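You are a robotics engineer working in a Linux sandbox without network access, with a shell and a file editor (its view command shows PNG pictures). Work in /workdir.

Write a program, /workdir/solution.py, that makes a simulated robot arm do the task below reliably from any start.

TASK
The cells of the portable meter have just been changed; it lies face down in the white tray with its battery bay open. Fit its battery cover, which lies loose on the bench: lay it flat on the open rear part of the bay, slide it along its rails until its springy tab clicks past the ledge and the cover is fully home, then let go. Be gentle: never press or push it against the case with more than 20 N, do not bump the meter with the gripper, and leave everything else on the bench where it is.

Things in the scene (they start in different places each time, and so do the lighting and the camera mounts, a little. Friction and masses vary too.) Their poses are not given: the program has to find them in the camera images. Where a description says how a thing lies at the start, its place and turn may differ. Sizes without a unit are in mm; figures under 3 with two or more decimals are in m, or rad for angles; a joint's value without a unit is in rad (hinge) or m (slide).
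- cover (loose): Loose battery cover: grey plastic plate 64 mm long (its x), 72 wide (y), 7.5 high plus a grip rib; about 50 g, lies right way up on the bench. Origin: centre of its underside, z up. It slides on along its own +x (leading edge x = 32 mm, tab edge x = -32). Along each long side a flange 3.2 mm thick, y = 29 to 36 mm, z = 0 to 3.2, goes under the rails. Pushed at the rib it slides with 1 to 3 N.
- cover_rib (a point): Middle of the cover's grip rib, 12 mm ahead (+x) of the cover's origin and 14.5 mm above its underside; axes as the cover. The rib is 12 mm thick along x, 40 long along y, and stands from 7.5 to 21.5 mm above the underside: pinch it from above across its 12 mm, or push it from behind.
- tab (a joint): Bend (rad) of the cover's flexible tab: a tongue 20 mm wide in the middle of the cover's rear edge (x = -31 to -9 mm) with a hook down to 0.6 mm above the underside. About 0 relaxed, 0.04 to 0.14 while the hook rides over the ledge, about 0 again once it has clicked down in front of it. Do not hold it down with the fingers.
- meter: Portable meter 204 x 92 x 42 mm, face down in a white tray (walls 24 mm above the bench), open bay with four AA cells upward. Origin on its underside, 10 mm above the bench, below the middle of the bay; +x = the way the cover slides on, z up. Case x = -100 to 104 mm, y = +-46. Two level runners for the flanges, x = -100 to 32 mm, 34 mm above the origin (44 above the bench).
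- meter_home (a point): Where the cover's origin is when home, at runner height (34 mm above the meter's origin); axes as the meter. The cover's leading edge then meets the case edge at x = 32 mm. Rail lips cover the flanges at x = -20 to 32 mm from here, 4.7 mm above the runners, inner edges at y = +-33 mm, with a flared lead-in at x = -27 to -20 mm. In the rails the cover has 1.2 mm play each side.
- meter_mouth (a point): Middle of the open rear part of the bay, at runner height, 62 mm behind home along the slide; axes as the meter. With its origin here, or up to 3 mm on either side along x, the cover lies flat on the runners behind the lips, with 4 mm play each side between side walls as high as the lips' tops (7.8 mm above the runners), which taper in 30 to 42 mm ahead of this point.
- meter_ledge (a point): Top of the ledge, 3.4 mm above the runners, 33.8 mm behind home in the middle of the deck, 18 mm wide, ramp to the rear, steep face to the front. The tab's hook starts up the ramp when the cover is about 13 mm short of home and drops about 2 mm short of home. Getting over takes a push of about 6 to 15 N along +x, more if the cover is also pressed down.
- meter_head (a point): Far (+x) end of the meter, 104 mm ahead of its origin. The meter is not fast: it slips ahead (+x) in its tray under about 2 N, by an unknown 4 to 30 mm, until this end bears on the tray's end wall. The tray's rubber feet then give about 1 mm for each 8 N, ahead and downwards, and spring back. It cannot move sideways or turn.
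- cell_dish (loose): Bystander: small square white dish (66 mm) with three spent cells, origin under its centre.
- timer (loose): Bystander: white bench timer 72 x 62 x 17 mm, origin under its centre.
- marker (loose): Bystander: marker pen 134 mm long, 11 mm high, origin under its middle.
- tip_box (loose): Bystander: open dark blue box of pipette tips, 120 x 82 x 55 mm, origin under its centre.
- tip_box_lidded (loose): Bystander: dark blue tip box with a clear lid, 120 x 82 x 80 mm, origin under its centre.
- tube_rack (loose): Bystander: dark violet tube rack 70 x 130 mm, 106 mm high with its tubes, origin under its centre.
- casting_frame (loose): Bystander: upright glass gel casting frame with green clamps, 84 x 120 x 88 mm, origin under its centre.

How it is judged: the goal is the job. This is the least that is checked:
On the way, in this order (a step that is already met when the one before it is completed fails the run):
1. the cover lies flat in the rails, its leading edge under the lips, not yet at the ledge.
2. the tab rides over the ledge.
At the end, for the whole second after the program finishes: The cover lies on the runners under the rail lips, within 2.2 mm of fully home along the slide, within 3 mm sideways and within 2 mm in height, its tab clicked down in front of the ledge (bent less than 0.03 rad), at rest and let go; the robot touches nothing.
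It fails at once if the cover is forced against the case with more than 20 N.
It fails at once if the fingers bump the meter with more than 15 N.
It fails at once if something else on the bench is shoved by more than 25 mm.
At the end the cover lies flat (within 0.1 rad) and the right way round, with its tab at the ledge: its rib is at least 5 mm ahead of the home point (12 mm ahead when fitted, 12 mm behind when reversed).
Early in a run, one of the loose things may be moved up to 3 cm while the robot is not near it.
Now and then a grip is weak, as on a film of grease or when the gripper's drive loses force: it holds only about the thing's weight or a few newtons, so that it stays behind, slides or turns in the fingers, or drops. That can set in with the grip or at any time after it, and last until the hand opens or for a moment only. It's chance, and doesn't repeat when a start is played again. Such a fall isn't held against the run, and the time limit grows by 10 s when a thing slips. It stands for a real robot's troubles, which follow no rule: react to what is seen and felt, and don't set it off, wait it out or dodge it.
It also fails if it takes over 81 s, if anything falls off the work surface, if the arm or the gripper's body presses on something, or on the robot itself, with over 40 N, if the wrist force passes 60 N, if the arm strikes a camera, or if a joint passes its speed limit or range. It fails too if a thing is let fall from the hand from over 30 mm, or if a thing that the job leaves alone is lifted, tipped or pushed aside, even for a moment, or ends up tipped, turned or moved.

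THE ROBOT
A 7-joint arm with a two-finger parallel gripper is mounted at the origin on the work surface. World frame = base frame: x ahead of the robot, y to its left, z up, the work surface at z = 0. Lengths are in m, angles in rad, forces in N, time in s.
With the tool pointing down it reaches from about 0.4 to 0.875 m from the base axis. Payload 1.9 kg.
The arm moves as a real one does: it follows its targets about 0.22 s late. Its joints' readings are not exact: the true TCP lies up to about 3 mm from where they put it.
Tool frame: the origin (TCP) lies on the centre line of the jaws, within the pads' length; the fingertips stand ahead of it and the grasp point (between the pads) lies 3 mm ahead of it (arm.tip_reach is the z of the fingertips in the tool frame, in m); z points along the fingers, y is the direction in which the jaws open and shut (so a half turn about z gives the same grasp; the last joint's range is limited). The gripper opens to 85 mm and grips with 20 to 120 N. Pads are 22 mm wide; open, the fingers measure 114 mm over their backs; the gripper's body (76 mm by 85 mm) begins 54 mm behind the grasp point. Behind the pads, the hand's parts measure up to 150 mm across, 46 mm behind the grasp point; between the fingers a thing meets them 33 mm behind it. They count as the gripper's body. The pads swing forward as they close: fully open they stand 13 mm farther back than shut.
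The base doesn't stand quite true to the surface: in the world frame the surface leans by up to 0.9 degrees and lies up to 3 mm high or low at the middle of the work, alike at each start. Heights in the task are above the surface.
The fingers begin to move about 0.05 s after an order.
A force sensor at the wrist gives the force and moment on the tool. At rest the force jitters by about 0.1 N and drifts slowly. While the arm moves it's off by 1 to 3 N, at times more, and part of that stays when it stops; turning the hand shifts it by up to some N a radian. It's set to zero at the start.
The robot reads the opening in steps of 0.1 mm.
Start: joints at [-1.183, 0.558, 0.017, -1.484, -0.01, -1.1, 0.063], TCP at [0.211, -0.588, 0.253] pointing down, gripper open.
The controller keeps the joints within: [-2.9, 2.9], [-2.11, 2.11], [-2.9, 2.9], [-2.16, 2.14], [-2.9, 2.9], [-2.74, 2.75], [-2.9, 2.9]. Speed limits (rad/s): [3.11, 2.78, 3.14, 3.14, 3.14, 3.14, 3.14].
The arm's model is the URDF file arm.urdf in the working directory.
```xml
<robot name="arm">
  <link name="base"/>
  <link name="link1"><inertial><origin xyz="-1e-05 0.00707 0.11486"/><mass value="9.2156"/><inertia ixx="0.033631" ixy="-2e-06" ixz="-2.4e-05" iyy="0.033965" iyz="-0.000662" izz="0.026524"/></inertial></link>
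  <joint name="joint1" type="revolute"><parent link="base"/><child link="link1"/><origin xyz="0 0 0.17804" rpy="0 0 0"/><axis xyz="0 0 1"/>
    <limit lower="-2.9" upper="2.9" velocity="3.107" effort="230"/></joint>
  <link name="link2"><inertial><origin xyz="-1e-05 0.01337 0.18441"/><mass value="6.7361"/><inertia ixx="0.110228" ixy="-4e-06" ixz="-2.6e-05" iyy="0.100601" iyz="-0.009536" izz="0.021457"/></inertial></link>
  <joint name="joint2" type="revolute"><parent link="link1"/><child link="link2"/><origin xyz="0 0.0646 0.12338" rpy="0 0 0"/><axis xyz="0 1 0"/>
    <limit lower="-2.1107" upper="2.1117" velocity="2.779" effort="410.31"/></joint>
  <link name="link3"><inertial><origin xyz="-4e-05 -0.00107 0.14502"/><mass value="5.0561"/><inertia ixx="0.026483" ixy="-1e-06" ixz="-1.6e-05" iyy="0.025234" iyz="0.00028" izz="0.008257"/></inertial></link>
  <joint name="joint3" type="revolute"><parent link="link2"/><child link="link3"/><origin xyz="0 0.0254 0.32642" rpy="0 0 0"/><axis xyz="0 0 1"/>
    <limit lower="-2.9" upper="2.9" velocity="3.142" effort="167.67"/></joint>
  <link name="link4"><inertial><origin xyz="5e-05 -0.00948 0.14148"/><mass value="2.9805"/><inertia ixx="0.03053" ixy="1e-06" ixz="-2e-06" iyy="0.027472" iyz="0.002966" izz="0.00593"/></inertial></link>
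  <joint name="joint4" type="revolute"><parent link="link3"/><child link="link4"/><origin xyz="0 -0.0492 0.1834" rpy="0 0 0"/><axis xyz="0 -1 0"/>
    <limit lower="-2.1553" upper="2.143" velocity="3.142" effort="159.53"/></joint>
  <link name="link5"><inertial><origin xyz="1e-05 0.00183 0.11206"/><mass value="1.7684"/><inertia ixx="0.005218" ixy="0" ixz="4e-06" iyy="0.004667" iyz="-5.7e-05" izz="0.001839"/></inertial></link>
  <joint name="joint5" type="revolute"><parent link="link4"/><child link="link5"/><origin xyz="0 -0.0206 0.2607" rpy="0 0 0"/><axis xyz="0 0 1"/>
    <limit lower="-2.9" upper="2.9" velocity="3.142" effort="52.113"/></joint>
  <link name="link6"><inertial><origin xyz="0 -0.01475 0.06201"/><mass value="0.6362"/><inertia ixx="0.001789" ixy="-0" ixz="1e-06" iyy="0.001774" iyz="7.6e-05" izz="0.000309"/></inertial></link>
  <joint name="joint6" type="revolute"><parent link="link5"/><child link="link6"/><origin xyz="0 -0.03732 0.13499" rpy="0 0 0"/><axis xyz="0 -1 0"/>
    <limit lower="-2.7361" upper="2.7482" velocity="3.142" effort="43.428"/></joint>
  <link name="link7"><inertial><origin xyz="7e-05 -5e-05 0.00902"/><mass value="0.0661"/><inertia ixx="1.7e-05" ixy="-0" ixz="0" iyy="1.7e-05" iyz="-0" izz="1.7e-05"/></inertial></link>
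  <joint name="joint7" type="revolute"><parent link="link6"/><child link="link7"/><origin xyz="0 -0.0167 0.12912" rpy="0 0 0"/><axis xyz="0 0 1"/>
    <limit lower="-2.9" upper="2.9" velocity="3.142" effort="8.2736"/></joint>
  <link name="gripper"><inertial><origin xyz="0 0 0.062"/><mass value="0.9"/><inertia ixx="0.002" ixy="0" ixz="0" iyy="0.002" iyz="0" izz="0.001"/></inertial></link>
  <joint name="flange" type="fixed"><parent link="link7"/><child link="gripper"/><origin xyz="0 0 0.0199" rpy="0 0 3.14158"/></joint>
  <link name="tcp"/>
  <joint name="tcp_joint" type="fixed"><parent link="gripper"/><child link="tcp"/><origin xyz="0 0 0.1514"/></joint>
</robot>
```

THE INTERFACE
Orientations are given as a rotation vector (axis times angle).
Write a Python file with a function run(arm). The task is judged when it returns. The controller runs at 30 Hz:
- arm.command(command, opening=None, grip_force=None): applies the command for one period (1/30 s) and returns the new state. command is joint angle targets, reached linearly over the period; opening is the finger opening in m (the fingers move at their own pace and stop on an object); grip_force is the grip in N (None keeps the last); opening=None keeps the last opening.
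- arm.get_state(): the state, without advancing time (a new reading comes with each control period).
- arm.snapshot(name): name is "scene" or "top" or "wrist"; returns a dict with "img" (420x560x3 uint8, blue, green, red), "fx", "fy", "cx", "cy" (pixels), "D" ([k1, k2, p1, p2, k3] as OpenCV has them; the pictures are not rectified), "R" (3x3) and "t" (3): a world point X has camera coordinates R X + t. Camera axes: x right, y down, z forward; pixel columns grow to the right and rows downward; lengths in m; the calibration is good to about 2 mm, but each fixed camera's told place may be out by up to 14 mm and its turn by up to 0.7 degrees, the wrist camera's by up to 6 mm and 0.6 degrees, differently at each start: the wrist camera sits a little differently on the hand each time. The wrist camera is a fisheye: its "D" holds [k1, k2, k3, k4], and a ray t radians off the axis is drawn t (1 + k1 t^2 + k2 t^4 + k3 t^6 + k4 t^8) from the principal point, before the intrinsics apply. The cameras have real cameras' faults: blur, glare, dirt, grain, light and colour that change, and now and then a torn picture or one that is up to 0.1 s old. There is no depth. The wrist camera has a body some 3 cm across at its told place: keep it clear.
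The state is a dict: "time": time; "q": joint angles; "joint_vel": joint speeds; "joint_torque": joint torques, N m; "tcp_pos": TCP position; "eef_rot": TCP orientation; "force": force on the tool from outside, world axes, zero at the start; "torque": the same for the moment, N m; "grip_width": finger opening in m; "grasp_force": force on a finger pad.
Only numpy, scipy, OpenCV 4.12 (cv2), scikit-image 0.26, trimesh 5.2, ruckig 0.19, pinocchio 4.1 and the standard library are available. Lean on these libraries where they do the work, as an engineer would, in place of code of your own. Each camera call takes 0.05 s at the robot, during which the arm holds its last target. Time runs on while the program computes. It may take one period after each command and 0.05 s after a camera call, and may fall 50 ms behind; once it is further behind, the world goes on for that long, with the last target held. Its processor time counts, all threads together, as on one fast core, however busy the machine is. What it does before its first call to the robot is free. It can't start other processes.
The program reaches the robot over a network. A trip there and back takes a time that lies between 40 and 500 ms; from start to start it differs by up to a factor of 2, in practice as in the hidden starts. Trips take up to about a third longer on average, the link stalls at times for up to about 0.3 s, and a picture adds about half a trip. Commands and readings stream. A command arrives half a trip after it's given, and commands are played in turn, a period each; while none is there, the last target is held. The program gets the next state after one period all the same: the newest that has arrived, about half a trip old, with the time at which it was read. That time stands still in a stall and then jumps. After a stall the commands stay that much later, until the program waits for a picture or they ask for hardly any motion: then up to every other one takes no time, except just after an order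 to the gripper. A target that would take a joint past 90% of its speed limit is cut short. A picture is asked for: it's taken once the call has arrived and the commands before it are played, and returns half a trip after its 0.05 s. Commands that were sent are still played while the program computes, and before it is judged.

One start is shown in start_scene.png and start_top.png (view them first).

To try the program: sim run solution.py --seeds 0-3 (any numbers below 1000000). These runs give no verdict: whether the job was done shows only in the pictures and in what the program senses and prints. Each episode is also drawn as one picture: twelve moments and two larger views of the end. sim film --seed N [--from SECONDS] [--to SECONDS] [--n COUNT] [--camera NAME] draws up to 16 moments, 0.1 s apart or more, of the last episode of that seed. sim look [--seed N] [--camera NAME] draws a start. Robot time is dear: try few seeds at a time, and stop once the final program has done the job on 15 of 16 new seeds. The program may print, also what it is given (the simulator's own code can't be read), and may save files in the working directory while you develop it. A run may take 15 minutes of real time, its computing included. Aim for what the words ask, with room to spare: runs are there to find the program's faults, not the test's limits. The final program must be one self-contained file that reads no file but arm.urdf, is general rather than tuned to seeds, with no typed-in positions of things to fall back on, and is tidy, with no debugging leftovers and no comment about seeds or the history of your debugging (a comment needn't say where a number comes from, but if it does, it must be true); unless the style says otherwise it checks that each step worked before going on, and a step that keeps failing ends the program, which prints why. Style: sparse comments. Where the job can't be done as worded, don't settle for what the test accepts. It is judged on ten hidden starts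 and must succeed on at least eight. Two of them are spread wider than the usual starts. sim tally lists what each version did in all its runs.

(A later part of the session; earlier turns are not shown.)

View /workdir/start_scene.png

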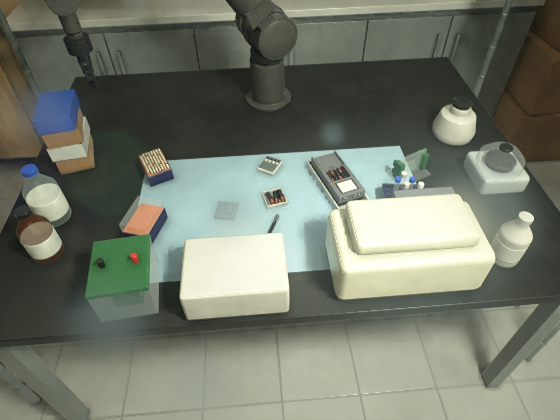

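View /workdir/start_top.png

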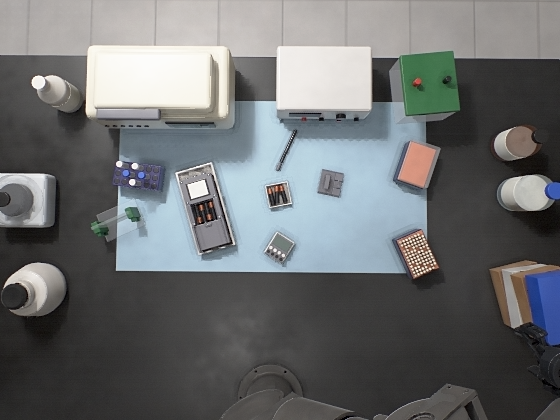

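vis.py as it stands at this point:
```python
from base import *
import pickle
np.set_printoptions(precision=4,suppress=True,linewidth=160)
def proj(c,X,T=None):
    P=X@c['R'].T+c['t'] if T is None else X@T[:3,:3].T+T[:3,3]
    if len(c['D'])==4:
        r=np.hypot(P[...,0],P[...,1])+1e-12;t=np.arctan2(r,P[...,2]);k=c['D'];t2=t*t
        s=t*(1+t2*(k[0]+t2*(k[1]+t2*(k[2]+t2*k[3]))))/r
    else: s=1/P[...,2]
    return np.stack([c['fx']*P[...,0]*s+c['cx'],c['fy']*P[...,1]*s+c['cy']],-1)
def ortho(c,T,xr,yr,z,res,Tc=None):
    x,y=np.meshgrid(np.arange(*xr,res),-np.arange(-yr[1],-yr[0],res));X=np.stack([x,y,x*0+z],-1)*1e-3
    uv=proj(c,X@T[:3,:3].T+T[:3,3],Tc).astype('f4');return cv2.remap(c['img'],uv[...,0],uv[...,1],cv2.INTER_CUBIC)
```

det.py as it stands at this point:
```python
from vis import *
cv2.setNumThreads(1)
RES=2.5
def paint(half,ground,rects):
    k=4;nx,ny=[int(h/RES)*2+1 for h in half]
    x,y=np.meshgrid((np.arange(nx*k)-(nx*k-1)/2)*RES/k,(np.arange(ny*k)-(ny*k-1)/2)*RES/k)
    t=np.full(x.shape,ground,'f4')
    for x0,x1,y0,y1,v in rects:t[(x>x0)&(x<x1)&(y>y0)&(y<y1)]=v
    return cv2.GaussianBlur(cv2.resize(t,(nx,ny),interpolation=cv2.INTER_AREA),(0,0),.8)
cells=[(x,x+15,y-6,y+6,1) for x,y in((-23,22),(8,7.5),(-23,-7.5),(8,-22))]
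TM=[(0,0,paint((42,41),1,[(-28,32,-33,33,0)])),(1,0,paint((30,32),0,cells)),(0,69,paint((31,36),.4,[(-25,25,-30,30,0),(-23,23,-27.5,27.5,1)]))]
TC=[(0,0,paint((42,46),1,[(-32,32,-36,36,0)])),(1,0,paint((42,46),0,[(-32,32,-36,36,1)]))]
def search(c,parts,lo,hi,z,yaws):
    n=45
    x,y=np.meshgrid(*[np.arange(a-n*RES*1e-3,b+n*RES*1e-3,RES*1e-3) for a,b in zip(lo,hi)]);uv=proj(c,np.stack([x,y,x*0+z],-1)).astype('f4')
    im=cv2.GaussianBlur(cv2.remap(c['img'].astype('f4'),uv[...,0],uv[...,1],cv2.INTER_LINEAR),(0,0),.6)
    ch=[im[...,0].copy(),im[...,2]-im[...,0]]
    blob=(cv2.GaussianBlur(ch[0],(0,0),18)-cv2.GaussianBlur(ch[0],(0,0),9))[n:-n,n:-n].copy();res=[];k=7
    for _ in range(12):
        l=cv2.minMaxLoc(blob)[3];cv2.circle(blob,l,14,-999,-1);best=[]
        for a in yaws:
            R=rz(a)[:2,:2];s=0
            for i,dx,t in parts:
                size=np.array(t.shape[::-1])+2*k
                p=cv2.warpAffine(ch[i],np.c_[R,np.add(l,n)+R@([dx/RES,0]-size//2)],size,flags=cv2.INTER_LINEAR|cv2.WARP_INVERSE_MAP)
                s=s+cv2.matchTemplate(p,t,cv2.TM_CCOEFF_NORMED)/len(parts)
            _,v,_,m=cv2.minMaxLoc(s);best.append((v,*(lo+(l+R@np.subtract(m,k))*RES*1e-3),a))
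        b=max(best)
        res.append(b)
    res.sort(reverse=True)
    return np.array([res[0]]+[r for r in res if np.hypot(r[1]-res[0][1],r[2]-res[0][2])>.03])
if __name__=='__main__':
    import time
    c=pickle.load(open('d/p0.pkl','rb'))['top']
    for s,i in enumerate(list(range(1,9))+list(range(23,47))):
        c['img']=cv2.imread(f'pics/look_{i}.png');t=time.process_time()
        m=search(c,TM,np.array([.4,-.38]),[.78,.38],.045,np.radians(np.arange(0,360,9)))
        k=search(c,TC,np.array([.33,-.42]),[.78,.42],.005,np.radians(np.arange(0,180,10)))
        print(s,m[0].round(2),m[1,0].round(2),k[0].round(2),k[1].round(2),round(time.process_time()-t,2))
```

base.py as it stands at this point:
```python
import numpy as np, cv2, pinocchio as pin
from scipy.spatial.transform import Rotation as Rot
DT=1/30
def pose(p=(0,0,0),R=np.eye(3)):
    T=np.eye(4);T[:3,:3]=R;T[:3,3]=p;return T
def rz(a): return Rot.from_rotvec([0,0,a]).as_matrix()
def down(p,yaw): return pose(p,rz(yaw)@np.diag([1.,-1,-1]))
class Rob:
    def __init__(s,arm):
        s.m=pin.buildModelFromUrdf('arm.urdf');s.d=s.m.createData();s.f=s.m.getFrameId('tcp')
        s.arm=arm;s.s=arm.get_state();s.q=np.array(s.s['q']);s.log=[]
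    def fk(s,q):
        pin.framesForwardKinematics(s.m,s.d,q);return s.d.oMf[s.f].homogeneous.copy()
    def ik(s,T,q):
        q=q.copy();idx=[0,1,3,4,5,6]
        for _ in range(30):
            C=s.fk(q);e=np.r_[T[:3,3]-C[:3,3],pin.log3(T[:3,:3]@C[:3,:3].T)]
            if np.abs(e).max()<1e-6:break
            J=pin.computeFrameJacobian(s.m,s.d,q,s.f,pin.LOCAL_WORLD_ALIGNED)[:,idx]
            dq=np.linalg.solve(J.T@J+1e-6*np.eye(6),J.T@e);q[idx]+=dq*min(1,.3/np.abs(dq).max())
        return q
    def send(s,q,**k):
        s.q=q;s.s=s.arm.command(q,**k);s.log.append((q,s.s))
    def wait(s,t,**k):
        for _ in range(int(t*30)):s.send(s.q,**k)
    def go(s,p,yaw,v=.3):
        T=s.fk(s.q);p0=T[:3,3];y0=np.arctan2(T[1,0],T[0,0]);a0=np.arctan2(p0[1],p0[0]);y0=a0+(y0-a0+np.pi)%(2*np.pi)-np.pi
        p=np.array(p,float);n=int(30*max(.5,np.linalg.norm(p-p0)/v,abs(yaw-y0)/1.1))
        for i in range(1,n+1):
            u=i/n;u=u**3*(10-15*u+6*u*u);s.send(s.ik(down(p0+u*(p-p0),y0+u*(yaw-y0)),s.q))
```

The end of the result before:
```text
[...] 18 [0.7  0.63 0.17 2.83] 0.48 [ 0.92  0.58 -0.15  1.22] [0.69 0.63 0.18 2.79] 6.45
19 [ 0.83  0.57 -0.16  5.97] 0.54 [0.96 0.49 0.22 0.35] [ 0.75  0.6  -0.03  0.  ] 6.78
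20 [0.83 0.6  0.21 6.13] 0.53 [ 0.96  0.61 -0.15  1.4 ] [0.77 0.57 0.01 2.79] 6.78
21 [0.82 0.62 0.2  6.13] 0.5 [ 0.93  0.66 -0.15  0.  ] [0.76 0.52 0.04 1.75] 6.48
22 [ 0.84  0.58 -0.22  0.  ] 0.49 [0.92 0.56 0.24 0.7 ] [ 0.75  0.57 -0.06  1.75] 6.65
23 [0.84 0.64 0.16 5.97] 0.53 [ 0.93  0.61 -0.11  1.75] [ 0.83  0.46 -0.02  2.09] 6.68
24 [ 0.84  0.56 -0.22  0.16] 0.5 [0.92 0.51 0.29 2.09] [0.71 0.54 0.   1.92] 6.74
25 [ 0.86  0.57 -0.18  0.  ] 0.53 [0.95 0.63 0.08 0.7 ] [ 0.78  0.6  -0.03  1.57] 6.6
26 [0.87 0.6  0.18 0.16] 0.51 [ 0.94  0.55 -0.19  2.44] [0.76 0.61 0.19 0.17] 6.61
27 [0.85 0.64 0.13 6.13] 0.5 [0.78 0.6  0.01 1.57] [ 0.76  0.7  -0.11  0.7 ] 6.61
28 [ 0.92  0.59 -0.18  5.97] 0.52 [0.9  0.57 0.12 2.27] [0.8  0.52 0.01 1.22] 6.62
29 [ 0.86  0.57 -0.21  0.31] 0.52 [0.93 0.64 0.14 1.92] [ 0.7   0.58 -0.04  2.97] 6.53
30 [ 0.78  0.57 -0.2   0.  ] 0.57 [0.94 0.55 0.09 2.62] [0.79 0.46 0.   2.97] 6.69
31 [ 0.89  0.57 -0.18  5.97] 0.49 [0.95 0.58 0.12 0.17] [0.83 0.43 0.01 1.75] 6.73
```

```bash
cd /workdir; cat > per.py <<'E'
import cv2
import numpy as np
import pinocchio as pin
from scipy.optimize import least_squares
from scipy.spatial.transform import Rotation

cv2.setNumThreads(1)
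MM = 1e-3


def pose(p=(0, 0, 0), rotvec=(0, 0, 0)):
    T = np.eye(4)
    T[:3, :3] = pin.exp3(np.array(rotvec, float))
    T[:3, 3] = p
    return T


def level(p, yaw):
    return pose(p, (0, 0, yaw))


def apply(T, X):
    return np.asarray(X) @ T[:3, :3].T + T[:3, 3]


def yaw_of(T):
    return np.arctan2(T[1, 0], T[0, 0])


def wrap(a):
    return (a + np.pi) % (2 * np.pi) - np.pi


inv = np.linalg.inv


class Picture:
    def __init__(self, shot):
        self.img = shot["img"].astype(np.float32)
        self.focal = np.array([shot["fx"], shot["fy"]])
        self.centre = np.array([shot["cx"], shot["cy"]])
        self.D = np.ravel(shot["D"])
        extrinsic = np.eye(4)
        extrinsic[:3, :3], extrinsic[:3, 3] = shot["R"], shot["t"]
        self.camera = inv(extrinsic)

    def project(self, P):
        """Pixels of points given in camera coordinates."""
        k = self.D
        if len(k) == 4:
            r = np.hypot(P[..., :1], P[..., 1:2]) + 1e-12
            t = np.arctan2(r, P[..., 2:])
            xy = P[..., :2] / r * t * np.polyval([*k[::-1], 1], t * t)
        else:
            xy = P[..., :2] / P[..., 2:]
            xy = xy * np.polyval([k[4], k[1], k[0], 1], (xy * xy).sum(-1, keepdims=True))
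        return xy * self.focal + self.centre

    def sample(self, uv):
        return cv2.remap(self.img, uv.astype(np.float32), None, cv2.INTER_LINEAR, borderMode=cv2.BORDER_REPLICATE)


CELL = 3.0  # mm per pixel of the rectified pictures
BLUE, ORANGE, EDGES = range(3)


def channels(img):
    blue, orange = img[..., 0], img[..., 2] - img[..., 0]
    return blue, orange, np.hypot(*np.gradient(blue))


class Pattern:
    """Coarse finder: mean correlation of a few windows of a painted top view, over all turns."""

    def __init__(self, ground, patches, windows, yaws, height):
        self.yaws, self.height = yaws, height
        self.half = int(max(np.hypot(max(-x0, x1), y) for _, x0, x1, y in windows) / CELL) + 1
        size = 2 * self.half + 1
        axis = (np.arange(3 * size) - (3 * size - 1) / 2) * CELL / 3
        u, v = np.meshgrid(axis, axis)
        masks, templates = [], []
        for a in yaws:
            x, y = u * np.cos(a) + v * np.sin(a), v * np.cos(a) - u * np.sin(a)
            img = np.full(x.shape + (3,), ground, np.float32)
            for x0, x1, y0, y1, colour in patches:
                img[(x > x0) & (x < x1) & (y > y0) & (y < y1)] = colour
            drawn = channels(cv2.GaussianBlur(img, (0, 0), 2.5)[1::3, 1::3])
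            for channel, x0, x1, y1 in windows:
                m = ((x > x0) & (x < x1) & (abs(y) < y1))[1::3, 1::3].ravel()
                t = (drawn[channel].ravel() - drawn[channel].ravel()[m].mean()) * m
                masks.append(m / np.sqrt(m.sum()))
                templates.append(t / np.linalg.norm(t))
        self.parts = []
        for i, window in enumerate(windows):
            m, t = (np.array(a[i::len(windows)], np.float32) for a in (masks, templates))
            used = m.any(0)
            self.parts.append((window[0], used, m[:, used].T, t[:, used].T))

    def find(self, picture, low, high, height=None, count=10, shift=5):
        """[(score, pose)] around the darkest blobs within a box of the bench, best first."""
        z = self.height if height is None else height
        pad, step = self.half + shift, CELL * MM
        x, y = np.meshgrid(*[np.arange(a - pad * step, b + pad * step, step) for a, b in zip(low, high)])
        uv = picture.project(apply(inv(picture.camera), np.dstack([x, y, np.full_like(x, z)])))
        planes = channels(cv2.GaussianBlur(picture.sample(uv), (0, 0), 0.5))
        blobs = cv2.GaussianBlur(planes[BLUE], (0, 0), 15) - cv2.GaussianBlur(planes[BLUE], (0, 0), 7.5)
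        blobs = blobs[pad:-pad, pad:-pad].copy()
        found = []
        for _ in range(count):
            i, j = cv2.minMaxLoc(blobs)[3]
            cv2.circle(blobs, (i, j), 9, -999, -1)
            score = 0
            for channel, used, mask, template in self.parts:
                patch = planes[channel][j:j + 2 * pad + 1, i:i + 2 * pad + 1]
                w = np.lib.stride_tricks.sliding_window_view(patch - patch.mean(), (2 * self.half + 1,) * 2)
                w = w.reshape(-1, used.size)[:, used]
                spread = ((w * w + 1) @ np.sign(mask)) - (w @ mask) ** 2
                score = score + w @ template / np.sqrt(np.maximum(spread, 1)) / len(self.parts)
            place, turn = np.unravel_index(score.argmax(), score.shape)
            dj, di = divmod(place, 2 * shift + 1)
            at = j + self.half + dj, i + self.half + di
            found.append((float(score.max()), level((x[at], y[at], z), self.yaws[turn])))
        found.sort(key=lambda f: -f[0])
        return [f for n, f in enumerate(found)
                if all(np.linalg.norm(f[1][:2, 3] - g[1][:2, 3]) > 0.04 for g in found[:n])]


CELL_CAPS = [(x, x + 15, y - 6, y + 6, (50, 100, 190)) for x, y in ((-23, 22), (8, 7.5), (-23, -7.5), (8, -22))]
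METER_PATTERN = Pattern(130, [(-28, 32, -33, 33, 45), (44, 94, -30, 30, 80), (46, 92, -27.5, 27.5, 240)] + CELL_CAPS,
                        [(BLUE, -42, 42, 41), (ORANGE, -30, 30, 32), (BLUE, 38, 100, 36), (EDGES, -85, 100, 36)],
                        np.radians(np.arange(0, 360, 8)), 48 * MM)
COVER_PATTERN = Pattern((215, 195, 175), [(-32, 32, -36, 36, 125)],
                        [(channel, -42, 42, 46) for channel in (BLUE, ORANGE, EDGES)],
                        np.radians(np.arange(0, 180, 6)), 5 * MM)
E
cat > det.py <<'E'
import os;os.environ['OPENBLAS_NUM_THREADS']='1'
from per import *
import time,pickle
np.set_printoptions(precision=2,suppress=True,linewidth=160)
f=lambda r:np.r_[r[0],r[1][:2,3],yaw_of(r[1])]
c=pickle.load(open('d/p0.pkl','rb'))['top']
for s,i in enumerate(list(range(1,9))+list(range(23,47))):
    c['img']=cv2.imread(f'pics/look_{i}.png');t=time.process_time();p=Picture(c)
    m=METER_PATTERN.find(p,[.4,-.38],[.78,.38]);k=COVER_PATTERN.find(p,[.33,-.42],[.78,.42],count=20)
    print(s,f(m[0]),round(m[1][0],2),f(k[0]),f(k[1]),round(time.process_time()-t,2))
o,l=pickle.load(open('d/p1.pkl','rb'))
for c in o[:14]:
    p=Picture(c);x=p.camera[:2,3]
    m=METER_PATTERN.find(p,x-.1,x+.1,count=3);k=COVER_PATTERN.find(p,x-.1,x+.1,count=5)
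    print(f(m[0]),f(k[0]))
E
python det.py
```

```text
0 [ 0.85  0.6  -0.2  -0.28] 0.45 [0.8  0.6  0.29 1.68] [ 0.63  0.61 -0.21  2.83] 0.48
1 [ 0.8   0.6  -0.18  0.14] 0.41 [0.83 0.59 0.12 0.21] [0.58 0.53 0.02 1.36] 0.54
2 [ 0.69  0.57 -0.19 -0.28] 0.48 [0.87 0.64 0.17 2.62] [ 0.53  0.57 -0.04  0.  ] 0.53
3 [ 0.84  0.56 -0.23  0.  ] 0.4 [0.7  0.68 0.14 1.88] [ 0.67  0.56 -0.24  0.  ] 0.5
4 [ 0.8   0.58 -0.19  0.  ] 0.47 [0.88 0.54 0.13 0.52] [ 0.6   0.59 -0.2   0.  ] 0.49
5 [ 0.71  0.56  0.18 -0.14] 0.41 [ 0.83  0.53 -0.2   1.15] [0.56 0.57 0.19 3.04] 0.51
6 [ 0.77  0.6   0.2  -0.14] 0.45 [ 0.88  0.61 -0.23  1.68] [0.61 0.6  0.21 3.04] 0.52
7 [ 0.81  0.59 -0.19 -0.28] 0.49 [0.88 0.58 0.22 1.57] [ 0.63  0.59 -0.2   2.93] 0.51
8 [0.84 0.59 0.19 0.14] 0.45 [ 0.86  0.55 -0.15  0.94] [0.62 0.59 0.2  0.1 ] 0.52
9 [0.65 0.61 0.21 0.14] 0.43 [0.46 0.62 0.22 0.21] [ 0.39  0.32 -0.11  1.57] 0.5
10 [ 0.8   0.63 -0.17 -0.28] 0.44 [0.83 0.51 0.23 1.99] [ 0.56  0.55 -0.01  0.21] 0.47
11 [ 0.54  0.55 -0.2   2.93] 0.38 [0.41 0.61 0.18 1.05] [ 0.26  0.54 -0.07  0.  ] 0.57
12 [ 0.74  0.55  0.2  -0.14] 0.47 [ 0.87  0.64 -0.07  2.09] [0.56 0.55 0.03 2.72] 0.52
13 [ 0.73  0.61  0.19 -0.14] 0.48 [ 0.9   0.62 -0.13  1.88] [ 0.62  0.42 -0.03  1.26] 0.41
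14 [0.77 0.61 0.21 0.28] 0.41 [ 0.83  0.64 -0.25  1.26] [0.58 0.62 0.22 0.21] 0.62
15 [ 0.75  0.58  0.18 -0.14] 0.43 [ 0.84  0.65 -0.31  0.84] [ 0.53  0.57 -0.05  1.57] 0.62
16 [ 0.74  0.58 -0.21 -0.14] 0.38 [0.89 0.41 0.29 2.09] [ 0.52  0.54 -0.01  0.1 ] 0.51
17 [ 0.84  0.6  -0.23 -0.14] 0.44 [0.91 0.52 0.07 0.  ] [ 0.56  0.59 -0.03  0.42] 0.51
18 [ 0.66  0.62  0.17 -0.28] 0.43 [ 0.83  0.58 -0.15  1.26] [0.56 0.63 0.18 2.83] 0.5
19 [ 0.71  0.57 -0.16 -0.28] 0.5 [0.94 0.49 0.21 0.42] [0.53 0.67 0.36 1.57] 0.56
20 [ 0.77  0.6   0.21 -0.28] 0.47 [ 0.9   0.61 -0.15  1.36] [0.58 0.61 0.22 2.93] 0.48
21 [ 0.78  0.61  0.2  -0.28] 0.45 [ 0.9   0.65 -0.15  0.1 ] [0.57 0.52 0.03 1.68] 0.52
22 [ 0.79  0.58 -0.22  0.  ] 0.44 [0.82 0.56 0.24 0.73] [ 0.59  0.57 -0.06  1.68] 0.57
23 [ 0.79  0.63  0.16 -0.28] 0.43 [ 0.86  0.61 -0.11  1.88] [ 0.66  0.46 -0.02  1.99] 0.54
24 [ 0.75  0.56 -0.22  0.14] 0.43 [0.82 0.51 0.29 2.2 ] [ 0.59  0.54 -0.    0.42] 0.54
25 [ 0.8   0.57 -0.18  0.  ] 0.45 [0.86 0.63 0.08 0.73] [ 0.63  0.59 -0.03  1.57] 0.5
26 [0.81 0.6  0.18 0.14] 0.42 [ 0.88  0.55 -0.19  2.41] [0.64 0.61 0.19 0.  ] 0.46
27 [ 0.79  0.64  0.13 -0.14] 0.39 [ 0.63  0.7  -0.11  0.63] [0.61 0.59 0.   1.57] 0.53
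28 [ 0.82  0.58 -0.18 -0.28] 0.45 [0.86 0.57 0.12 2.2 ] [0.66 0.52 0.01 1.26] 0.52
29 [ 0.83  0.57 -0.21  0.28] 0.44 [0.83 0.64 0.14 1.88] [ 0.55  0.58 -0.04  3.04] 0.57
30 [ 0.67  0.57 -0.2   0.  ] 0.45 [0.85 0.55 0.09 2.62] [0.58 0.46 0.01 2.93] 0.46
31 [ 0.8   0.57 -0.18 -0.28] 0.42 [0.89 0.58 0.12 0.21] [0.62 0.44 0.01 1.78] 0.51
[ 0.78  0.6  -0.21 -0.28] [ 0.5   0.6  -0.21  1.26]
[ 0.74  0.6  -0.21 -0.28] [ 0.53  0.6  -0.21  1.26]
[ 0.72  0.6  -0.21 -0.28] [ 0.4   0.59 -0.21  1.26]
[ 0.61  0.6  -0.21 -0.28] [ 0.56  0.61 -0.22  1.26]
[ 0.76  0.6  -0.2  -0.28] [ 0.48  0.59 -0.19  1.26]
[ 0.7   0.6  -0.2  -0.28] [ 0.48  0.6  -0.21  1.26]
[ 0.77  0.6  -0.2  -0.28] [ 0.54  0.6  -0.2   1.26]
[ 0.63  0.6  -0.2  -0.28] [ 0.48  0.62 -0.21  1.26]
[0.36 0.64 0.38 2.79] [0.07 0.53 0.38 2.62]
[0.34 0.63 0.37 1.54] [0.28 0.59 0.28 1.57]
[0.34 0.64 0.38 2.65] [0.27 0.59 0.28 0.  ]
[0.42 0.65 0.38 2.79] [0.21 0.66 0.39 2.93]
[0.41 0.65 0.38 2.79] [0.22 0.66 0.39 2.93]
[0.41 0.65 0.38 2.79] [0.21 0.66 0.39 2.93]
```

```bash
cd /workdir; python - <<'E'
s=open('per.py').read()
s=s.replace('''        blobs = cv2.GaussianBlur(planes[BLUE], (0, 0), 15) - cv2.GaussianBlur(planes[BLUE], (0, 0), 7.5)
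        blobs = blobs[pad:-pad, pad:-pad].copy()
''','''        middle, around = (cv2.blur(planes[BLUE], (k, k)) for k in (19, 31))
        variance = np.maximum(cv2.blur(planes[BLUE] ** 2, (31, 31)) - around ** 2, 0)
        blobs = ((around - middle) / np.sqrt(variance + 4))[pad:-pad, pad:-pad]
''')
s=s.replace('''                score = score + w @ template / np.sqrt(np.maximum(spread, 1)) / len(self.parts)
''','''                match = w @ template / np.sqrt(np.maximum(spread, 1))
                score = score + (abs(match) if channel == ORANGE else match) / len(self.parts)
''')
open('per.py','w').write(s)
E
python det.py | awk 'NR>8&&NR<14||NR>26'
cat base.py per.py > p2.py; sed -i 's/^def pose(p=(0,0,0),R/def poseR(p=(0,0,0),R/; s/return pose(p,rz/return poseR(p,rz/' p2.py; cat >> p2.py <<'E'
import pickle,time
def run(arm):
    r=Rob(arm);o=[]
    def snap(n='wrist'):
        r.wait(.4);c=arm.snapshot(n);r.wait(.04);c['s']=r.s;c['n']=n;o.append(c);return Picture(c)
    def goT(T,t):
        A=r.fk(r.q);w=pin.log3(A[:3,:3].T@T[:3,:3]);n=int(t*30)
        for i in range(1,n+1):
            u=i/n;u=u**3*(10-15*u+6*u*u);r.send(r.ik(poseR(A[:3,3]*(1-u)+T[:3,3]*u,A[:3,:3]@pin.exp3(w*u)),r.q))
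    p=snap('top');M=METER_PATTERN.find(p,[.4,-.38],[.78,.38])[0][1]
    C=[c for s,c in COVER_PATTERN.find(p,[.33,-.42],[.78,.42],count=15) if np.linalg.norm(c[:2,3]-M[:2,3])>.08][0]
    r.go([.4,-.35,.26],-.7);c=C[:3,3]*[1,1,0]
    r.go(c+[-.07,0,.16],0);p=snap()
    s,C=COVER_PATTERN.find(p,c[:2]-.07,c[:2]+.07,count=3)[0];print(s,C[:3,3]-c);c=C[:3,3]*[1,1,0]
    a=wrap(2*yaw_of(C))/2
    r.go(c+rz(a)@[-.069,.013,.07],a);snap()
    r.go(c+[0,0,.065],a);r.wait(.3,opening=.03);snap()
    goT(down(c+[0,0,.08],a)@pose(rotvec=(0,.4,0)),1);snap()
    goT(down(c+[0,0,.08],a)@pose(rotvec=(.4,0,0)),1.2);snap()
    goT(down(c+[0,0,.12],a),1.)
    a=wrap(2*yaw_of(M))/2;m=M[:3,3]*[1,1,0]
    r.go(m+rz(a)@[-.02,-.069,.11],a+1.57);snap()
    r.go(m+rz(a)@[-.07,0,.11],a+1.57);snap()
    r.go(m+rz(a)@[-.07,0,.11],a);snap()
    pickle.dump((o,r.log,C,M),open(f'd/p2_{int(o[0]["t"][0]*1e5)}.pkl','wb'));print(int(o[0]["t"][0]*1e5))
E
```

```text
8 [0.84 0.59 0.19 0.14] 0.45 [ 0.86  0.55 -0.15  0.94] [0.62 0.59 0.2  0.1 ] 0.52
9 [0.65 0.61 0.21 0.14] 0.43 [ 0.66  0.52 -0.1   1.15] [0.51 0.68 0.37 1.78] 0.54
10 [ 0.8   0.63 -0.17 -0.28] 0.44 [0.83 0.51 0.23 1.99] [ 0.56  0.55 -0.01  0.21] 0.45
11 [ 0.54  0.55 -0.2   2.93] 0.38 [0.62 0.61 0.18 1.05] [0.53 0.65 0.32 1.78] 0.53
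12 [ 0.74  0.55  0.2  -0.14] 0.47 [ 0.87  0.64 -0.07  2.09] [0.56 0.55 0.03 2.72] 0.5
26 [0.81 0.6  0.18 0.14] 0.42 [ 0.88  0.55 -0.19  2.41] [0.64 0.61 0.19 0.  ] 0.48
27 [ 0.79  0.64  0.13 -0.14] 0.39 [ 0.63  0.7  -0.11  0.63] [0.61 0.59 0.   1.57] 0.52
28 [ 0.82  0.58 -0.18 -0.28] 0.45 [0.86 0.57 0.12 2.2 ] [0.66 0.52 0.01 1.26] 0.45
29 [ 0.83  0.57 -0.21  0.28] 0.44 [0.83 0.64 0.14 1.88] [ 0.55  0.58 -0.04  3.04] 0.48
30 [ 0.67  0.57 -0.2   0.  ] 0.45 [0.85 0.55 0.09 2.62] [0.58 0.46 0.01 2.93] 0.53
31 [ 0.8   0.57 -0.18 -0.28] 0.42 [0.89 0.58 0.12 0.21] [0.62 0.44 0.01 1.78] 0.58
[ 0.78  0.6  -0.21 -0.28] [ 0.5   0.6  -0.21  1.26]
[ 0.74  0.6  -0.21 -0.28] [ 0.53  0.6  -0.21  1.26]
[ 0.72  0.6  -0.21 -0.28] [ 0.4   0.59 -0.21  1.26]
[ 0.61  0.6  -0.21 -0.28] [ 0.56  0.61 -0.22  1.26]
[ 0.76  0.6  -0.2  -0.28] [ 0.48  0.59 -0.19  1.26]
[ 0.7   0.6  -0.2  -0.28] [ 0.48  0.6  -0.21  1.26]
[ 0.77  0.6  -0.2  -0.28] [ 0.54  0.6  -0.2   1.26]
[ 0.63  0.6  -0.2  -0.28] [ 0.48  0.62 -0.21  1.26]
[0.41 0.63 0.39 0.14] [0.45 0.64 0.39 0.94]
[0.38 0.63 0.38 0.14] [0.5  0.64 0.39 2.2 ]
[0.39 0.65 0.37 2.79] [0.51 0.68 0.17 0.52]
[0.43 0.64 0.38 0.28] [0.45 0.59 0.27 1.68]
[0.42 0.64 0.38 0.28] [0.43 0.59 0.27 1.68]
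[0.42 0.64 0.38 0.28] [0.42 0.59 0.27 1.68]
```

```bash
cd /workdir; python - <<'E'
from vis import *
o,l=pickle.load(open('d/p1.pkl','rb'))
c=o[11];u,v=proj(c,np.array([.59,.275,0.005])).astype(int)
for k in range(3):print(c['img'][v+12,u-26:u+26:2,k])
E
cp per.py per0.py
for K in 262 275; do sed "s/self.img = shot\[\"img\"\].astype(np.float32)/self.img = -100*np.log($K-shot[\"img\"].astype(np.float32))/" per0.py > per.py;  python det.py | awk 'NR>8&&NR<14||NR>26'; done
```

```text
[255 255 255 255 255 255 239 236 233 239 239 234 232 227 225 208 198 191 175 178 231 216 248 255 255 255]
[255 255 255 255 255 255 238 236 233 239 239 234 232 228 225 208 198 190 174 178 230 215 247 255 255 255]
[254 254 254 254 253 252 234 232 230 236 235 231 228 223 220 203 192 185 170 174 225 209 242 252 254 254]
8 [0.85 0.59 0.19 0.14] 0.43 [ 0.85  0.55 -0.15  0.94] [0.62 0.59 0.2  0.1 ] 0.5
9 [0.78 0.61 0.21 0.14] 0.45 [ 0.88  0.52 -0.1   1.15] [ 0.61  0.43 -0.01  1.68] 0.57
10 [ 0.82  0.63 -0.17 -0.28] 0.47 [0.91 0.51 0.23 1.99] [ 0.71  0.55 -0.01  0.21] 0.58
11 [ 0.61  0.55 -0.2  -0.28] 0.46 [0.9  0.61 0.18 1.05] [ 0.55  0.47 -0.2   2.83] 0.57
12 [ 0.76  0.55  0.2  -0.14] 0.5 [ 0.9   0.64 -0.07  2.09] [0.67 0.55 0.03 2.72] 0.65
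26 [0.82 0.6  0.18 0.14] 0.44 [ 0.88  0.55 -0.19  2.41] [0.68 0.67 0.38 1.68] 0.53
27 [ 0.78  0.64  0.13 -0.14] 0.4 [0.68 0.59 0.   1.57] [ 0.64  0.7  -0.11  0.63] 0.54
28 [ 0.81  0.58 -0.18 -0.28] 0.46 [0.87 0.57 0.12 2.2 ] [0.72 0.52 0.01 1.26] 0.52
29 [ 0.84  0.57 -0.21  0.28] 0.44 [0.83 0.64 0.14 1.88] [0.52 0.64 0.41 1.47] 0.49
30 [ 0.48  0.55  0.09 -0.42] 0.4 [0.87 0.55 0.09 2.62] [0.65 0.46 0.01 2.93] 0.53
31 [ 0.8   0.56 -0.18 -0.28] 0.41 [0.89 0.58 0.12 0.21] [ 0.65  0.58 -0.05  1.57] 0.5
[ 0.86  0.6  -0.21 -0.28] [ 0.56  0.6  -0.21  1.26]
[ 0.82  0.6  -0.21 -0.28] [ 0.51  0.6  -0.21  1.26]
[ 0.79  0.6  -0.21 -0.28] [ 0.42  0.59 -0.2   1.26]
[ 0.67  0.6  -0.21 -0.28] [ 0.54  0.59 -0.02  0.  ]
[ 0.84  0.6  -0.2  -0.28] [ 0.49  0.59 -0.19  1.26]
[ 0.77  0.6  -0.2  -0.28] [ 0.44  0.6  -0.21  1.26]
[ 0.82  0.6  -0.2  -0.28] [ 0.49  0.61 -0.18  1.26]
[ 0.64  0.6  -0.2  -0.28] [ 0.46  0.62 -0.18  1.26]
[0.44 0.63 0.39 0.14] [0.43 0.66 0.39 2.93]
[0.41 0.65 0.37 2.93] [0.64 0.59 0.27 1.57]
[0.41 0.66 0.37 2.79] [0.59 0.59 0.28 1.57]
[0.45 0.65 0.38 2.79] [0.74 0.59 0.27 1.57]
[0.45 0.65 0.38 2.79] [0.75 0.59 0.27 1.68]
[0.45 0.65 0.38 2.79] [0.74 0.59 0.27 1.68]
8 [0.85 0.59 0.19 0.14] 0.43 [ 0.85  0.55 -0.15  0.94] [0.62 0.59 0.2  0.1 ] 0.57
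9 [0.76 0.61 0.21 0.14] 0.44 [ 0.83  0.52 -0.1   1.15] [ 0.56  0.43 -0.01  1.68] 0.56
10 [ 0.83  0.63 -0.17 -0.28] 0.47 [0.91 0.51 0.23 1.99] [ 0.7   0.55 -0.01  0.21] 0.6
11 [ 0.59  0.55 -0.2  -0.28] 0.44 [0.85 0.61 0.18 1.05] [ 0.53  0.47 -0.2   2.83] 0.55
12 [ 0.77  0.55  0.2  -0.14] 0.5 [ 0.91  0.64 -0.07  2.09] [0.67 0.55 0.03 2.72] 0.6
26 [0.82 0.6  0.18 0.14] 0.44 [ 0.88  0.55 -0.19  2.41] [0.68 0.61 0.19 0.1 ] 0.55
27 [ 0.79  0.64  0.13 -0.14] 0.4 [0.68 0.59 0.   1.57] [ 0.64  0.7  -0.11  0.63] 0.56
28 [ 0.82  0.58 -0.18 -0.28] 0.46 [0.87 0.57 0.12 2.2 ] [0.71 0.52 0.01 1.26] 0.52
29 [ 0.84  0.57 -0.21  0.28] 0.44 [0.83 0.64 0.14 1.88] [ 0.53  0.58 -0.03  1.47] 0.51
30 [ 0.68  0.57 -0.2   0.  ] 0.48 [0.87 0.55 0.09 2.62] [0.66 0.46 0.01 2.93] 0.46
31 [ 0.81  0.56 -0.18 -0.28] 0.41 [0.89 0.58 0.12 0.21] [ 0.64  0.58 -0.05  1.57] 0.54
[ 0.86  0.6  -0.21 -0.28] [ 0.56  0.6  -0.21  1.26]
[ 0.81  0.6  -0.21 -0.28] [ 0.52  0.6  -0.21  1.26]
[ 0.79  0.6  -0.21 -0.28] [ 0.43  0.59 -0.2   1.26]
[ 0.66  0.6  -0.21 -0.28] [ 0.55  0.61 -0.22  1.26]
[ 0.83  0.6  -0.2  -0.28] [ 0.49  0.59 -0.19  1.26]
[ 0.75  0.6  -0.2  -0.28] [ 0.46  0.6  -0.21  1.26]
[ 0.82  0.6  -0.2  -0.28] [ 0.5   0.6  -0.2   1.26]
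[ 0.64  0.6  -0.2  -0.28] [ 0.46  0.62 -0.18  1.26]
[0.44 0.63 0.39 0.14] [0.45 0.65 0.39 1.36]
[0.4  0.65 0.37 2.93] [0.51 0.59 0.27 1.57]
[0.41 0.65 0.37 2.79] [0.47 0.59 0.28 1.57]
[0.45 0.65 0.38 2.79] [0.58 0.59 0.27 1.57]
[0.44 0.65 0.38 2.79] [0.6  0.59 0.27 1.57]
[0.45 0.65 0.38 2.79] [0.58 0.59 0.27 1.57]
```

```bash
cd /workdir; sed "s/self.img = shot\[\"img\"\].astype(np.float32)/self.img = -100 * np.log(264 - shot[\"img\"].astype(np.float32))  # stretches washed-out highlights/;s/count=10/count=16/" per0.py > per.py
sed -i "s/self.img = shot\[\"img\"\].astype(np.float32)/self.img = -100 * np.log(264 - shot[\"img\"].astype(np.float32))/;s/count=10/count=16/" p2.py
sim run p2.py --seeds 6; sim run p2.py --seeds 11;  sim run p2.py --seeds 2; ls d
python - <<'E'
from vis import *
import glob,os
rows=[]
for f in sorted(glob.glob('d/p2_*'),key=os.path.getmtime):
    o,l,C,M=pickle.load(open(f,'rb'))
    rows.append(np.hstack([ortho(c,C,(-60,60),(-60,60),2,.35) for c in o[1:6]]))
    r=np.hstack([ortho(c,M,(-125,125),(-65,65),4,.44) for c in o[6:9]]);rows.append(cv2.resize(r,(rows[0].shape[1],r.shape[0])))
cv2.imwrite('m.png',np.vstack(rows))
E
```

View /workdir/m.png

```text
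seed 6: ran (17.56 s, 0.12 s of it while the program computed)
  peaks (forces smoothed over 0.04 s; joint_speed as a share of its limit): {'wrist_N': 1.84, 'joint_speed': 0.55}
  printed:
    0.810197651386261 [0.008 0.008 0.005]
    -4420
seed 6 drawn, picture: /workdir/pics/film_3_6.png
1 run
seed 11: ran (20.36 s, 0.07 s of it while the program computed)
  peaks (forces smoothed over 0.04 s; joint_speed as a share of its limit): {'wrist_N': 1.68, 'joint_speed': 0.58}
  printed:
    0.9053652286529541 [0.002 0.026 0.005]
    -478
seed 11 drawn, picture: /workdir/pics/film_4_11.png
1 run
seed 2: stopped at 7.45 s: the arm or the gripper's body pressed on something with over 40 N (gripper body on tube_rack_c5) (7.45 s, 0.07 s of it while the program computed)
  peaks (forces smoothed over 0.04 s; joint_speed as a share of its limit): {'wrist_N': 43.61, 'joint_speed': 0.35}
  printed:
    0.5949311852455139 [-0.025  0.002  0.005]
seed 2 drawn, picture: /workdir/pics/film_5_2.png
1 run
p0.pkl
p1.pkl
p2_-4420.pkl
p2_-478.pkl
```

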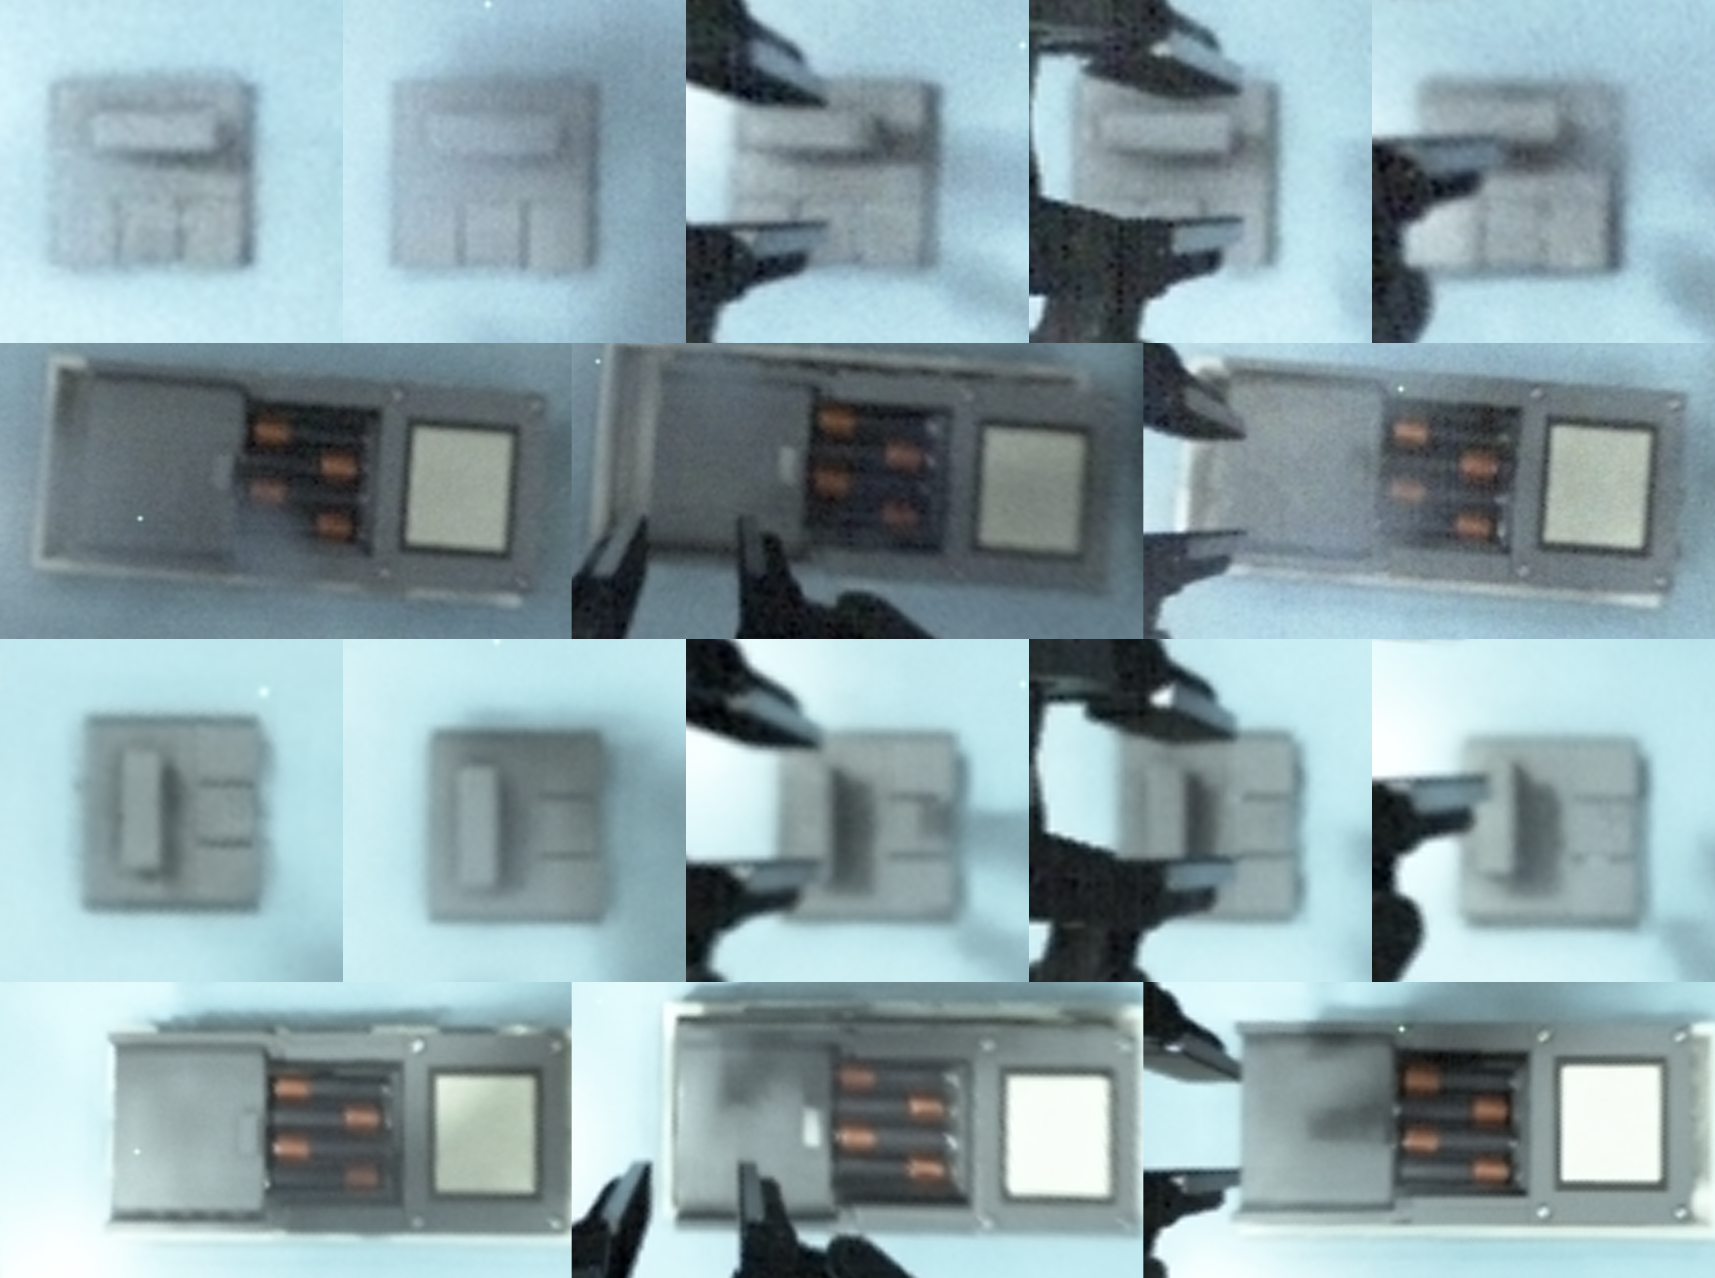

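View /workdir/pics/film_5_2.png

```bash
cd /workdir; python det.py | head -32
```

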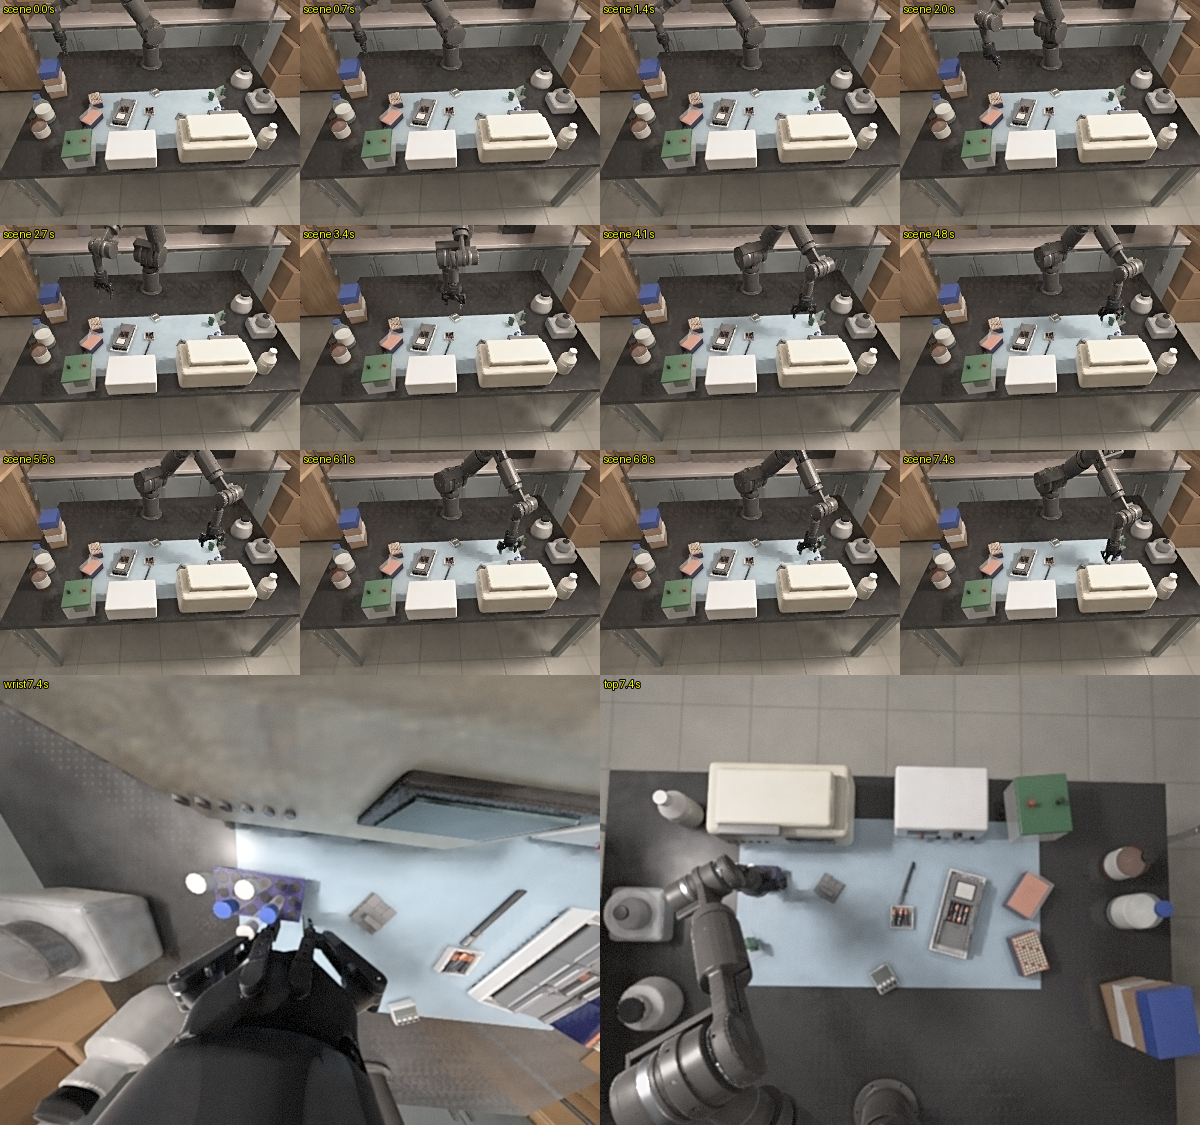

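```text
0 [ 0.86  0.6  -0.2  -0.28] 0.46 [0.81 0.6  0.29 1.68] [ 0.65  0.6  -0.03  2.93] 0.71
1 [ 0.85  0.6  -0.18  0.14] 0.45 [0.92 0.59 0.12 0.21] [0.73 0.53 0.02 1.36] 0.76
2 [ 0.48  0.63  0.16 -0.56] 0.44 [0.88 0.64 0.17 2.62] [0.66 0.66 0.32 1.36] 0.75
3 [ 0.84  0.56 -0.23  0.  ] 0.41 [0.68 0.68 0.14 1.88] [ 0.67  0.59 -0.01  0.  ] 0.73
4 [ 0.77  0.58 -0.19  0.  ] 0.47 [0.9  0.54 0.13 0.52] [ 0.58  0.55 -0.01  1.78] 0.61
5 [ 0.78  0.56  0.18 -0.14] 0.45 [ 0.9   0.53 -0.19  1.15] [ 0.62  0.57 -0.02  0.21] 0.71
6 [ 0.79  0.6   0.2  -0.14] 0.45 [ 0.87  0.61 -0.23  1.68] [0.67 0.56 0.03 2.2 ] 0.75
7 [ 0.81  0.59 -0.19 -0.28] 0.5 [0.89 0.58 0.22 1.57] [ 0.64  0.53 -0.    1.78] 0.76
8 [0.85 0.59 0.19 0.14] 0.43 [ 0.85  0.55 -0.15  0.94] [0.62 0.59 0.2  0.1 ] 0.45
9 [0.78 0.61 0.21 0.14] 0.45 [ 0.87  0.52 -0.1   1.15] [ 0.6   0.43 -0.01  1.68] 0.46
10 [ 0.83  0.63 -0.17 -0.28] 0.47 [0.91 0.51 0.23 1.99] [ 0.71  0.55 -0.01  0.21] 0.42
11 [ 0.61  0.55 -0.2  -0.28] 0.45 [0.89 0.61 0.18 1.05] [ 0.55  0.47 -0.2   2.83] 0.45
12 [ 0.76  0.55  0.2  -0.14] 0.5 [ 0.9   0.64 -0.07  2.09] [0.67 0.55 0.03 2.72] 0.43
13 [ 0.72  0.61  0.19 -0.14] 0.48 [ 0.91  0.62 -0.13  1.88] [0.67 0.65 0.38 1.47] 0.41
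14 [0.78 0.61 0.21 0.28] 0.43 [ 0.87  0.64 -0.25  1.26] [ 0.67  0.61 -0.02  1.36] 0.46
15 [0.76 0.58 0.17 0.  ] 0.47 [ 0.9   0.65 -0.31  0.84] [ 0.61  0.57 -0.05  1.57] 0.44
16 [ 0.73  0.58 -0.21 -0.14] 0.46 [0.92 0.41 0.29 2.09] [ 0.65  0.54 -0.01  0.1 ] 0.49
17 [ 0.85  0.6  -0.23 -0.14] 0.47 [0.92 0.52 0.07 0.  ] [ 0.64  0.59 -0.03  0.42] 0.48
18 [ 0.76  0.62  0.17 -0.28] 0.45 [ 0.89  0.58 -0.15  1.26] [0.63 0.63 0.18 2.83] 0.54
19 [0.49 0.49 0.21 0.42] 0.42 [0.95 0.49 0.21 0.42] [0.64 0.67 0.36 1.57] 0.72
20 [ 0.76  0.6   0.21 -0.28] 0.47 [ 0.92  0.61 -0.15  1.36] [0.64 0.57 0.01 2.72] 0.68
21 [ 0.76  0.61  0.2  -0.28] 0.47 [ 0.92  0.65 -0.15  0.1 ] [0.69 0.52 0.03 1.68] 0.43
22 [ 0.79  0.58 -0.22  0.  ] 0.48 [0.82 0.56 0.24 0.73] [ 0.66  0.58 -0.06  0.1 ] 0.42
23 [ 0.8   0.63  0.16 -0.28] 0.45 [ 0.91  0.61 -0.11  1.78] [ 0.62  0.59 -0.01  1.68] 0.64
24 [ 0.73  0.56 -0.22  0.14] 0.44 [0.85 0.51 0.29 2.2 ] [0.6  0.53 0.   1.99] 0.73
25 [ 0.82  0.57 -0.18  0.  ] 0.47 [0.9  0.63 0.08 0.73] [ 0.73  0.59 -0.03  1.47] 0.72
26 [0.82 0.6  0.18 0.14] 0.44 [ 0.88  0.55 -0.19  2.41] [0.68 0.67 0.38 1.68] 0.61
27 [ 0.78  0.64  0.13 -0.14] 0.4 [0.68 0.59 0.   1.57] [ 0.64  0.7  -0.11  0.63] 0.41
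28 [ 0.81  0.58 -0.18 -0.28] 0.46 [0.87 0.57 0.12 2.2 ] [0.72 0.52 0.01 1.26] 0.44
29 [ 0.84  0.57 -0.21  0.28] 0.44 [0.83 0.64 0.14 1.88] [0.52 0.64 0.41 1.47] 0.43
30 [ 0.67  0.57 -0.2   0.  ] 0.48 [0.87 0.55 0.09 2.62] [0.65 0.46 0.01 2.93] 0.41
31 [ 0.81  0.56 -0.18 -0.28] 0.41 [0.89 0.58 0.12 0.21] [ 0.65  0.58 -0.05  1.57] 0.45
```

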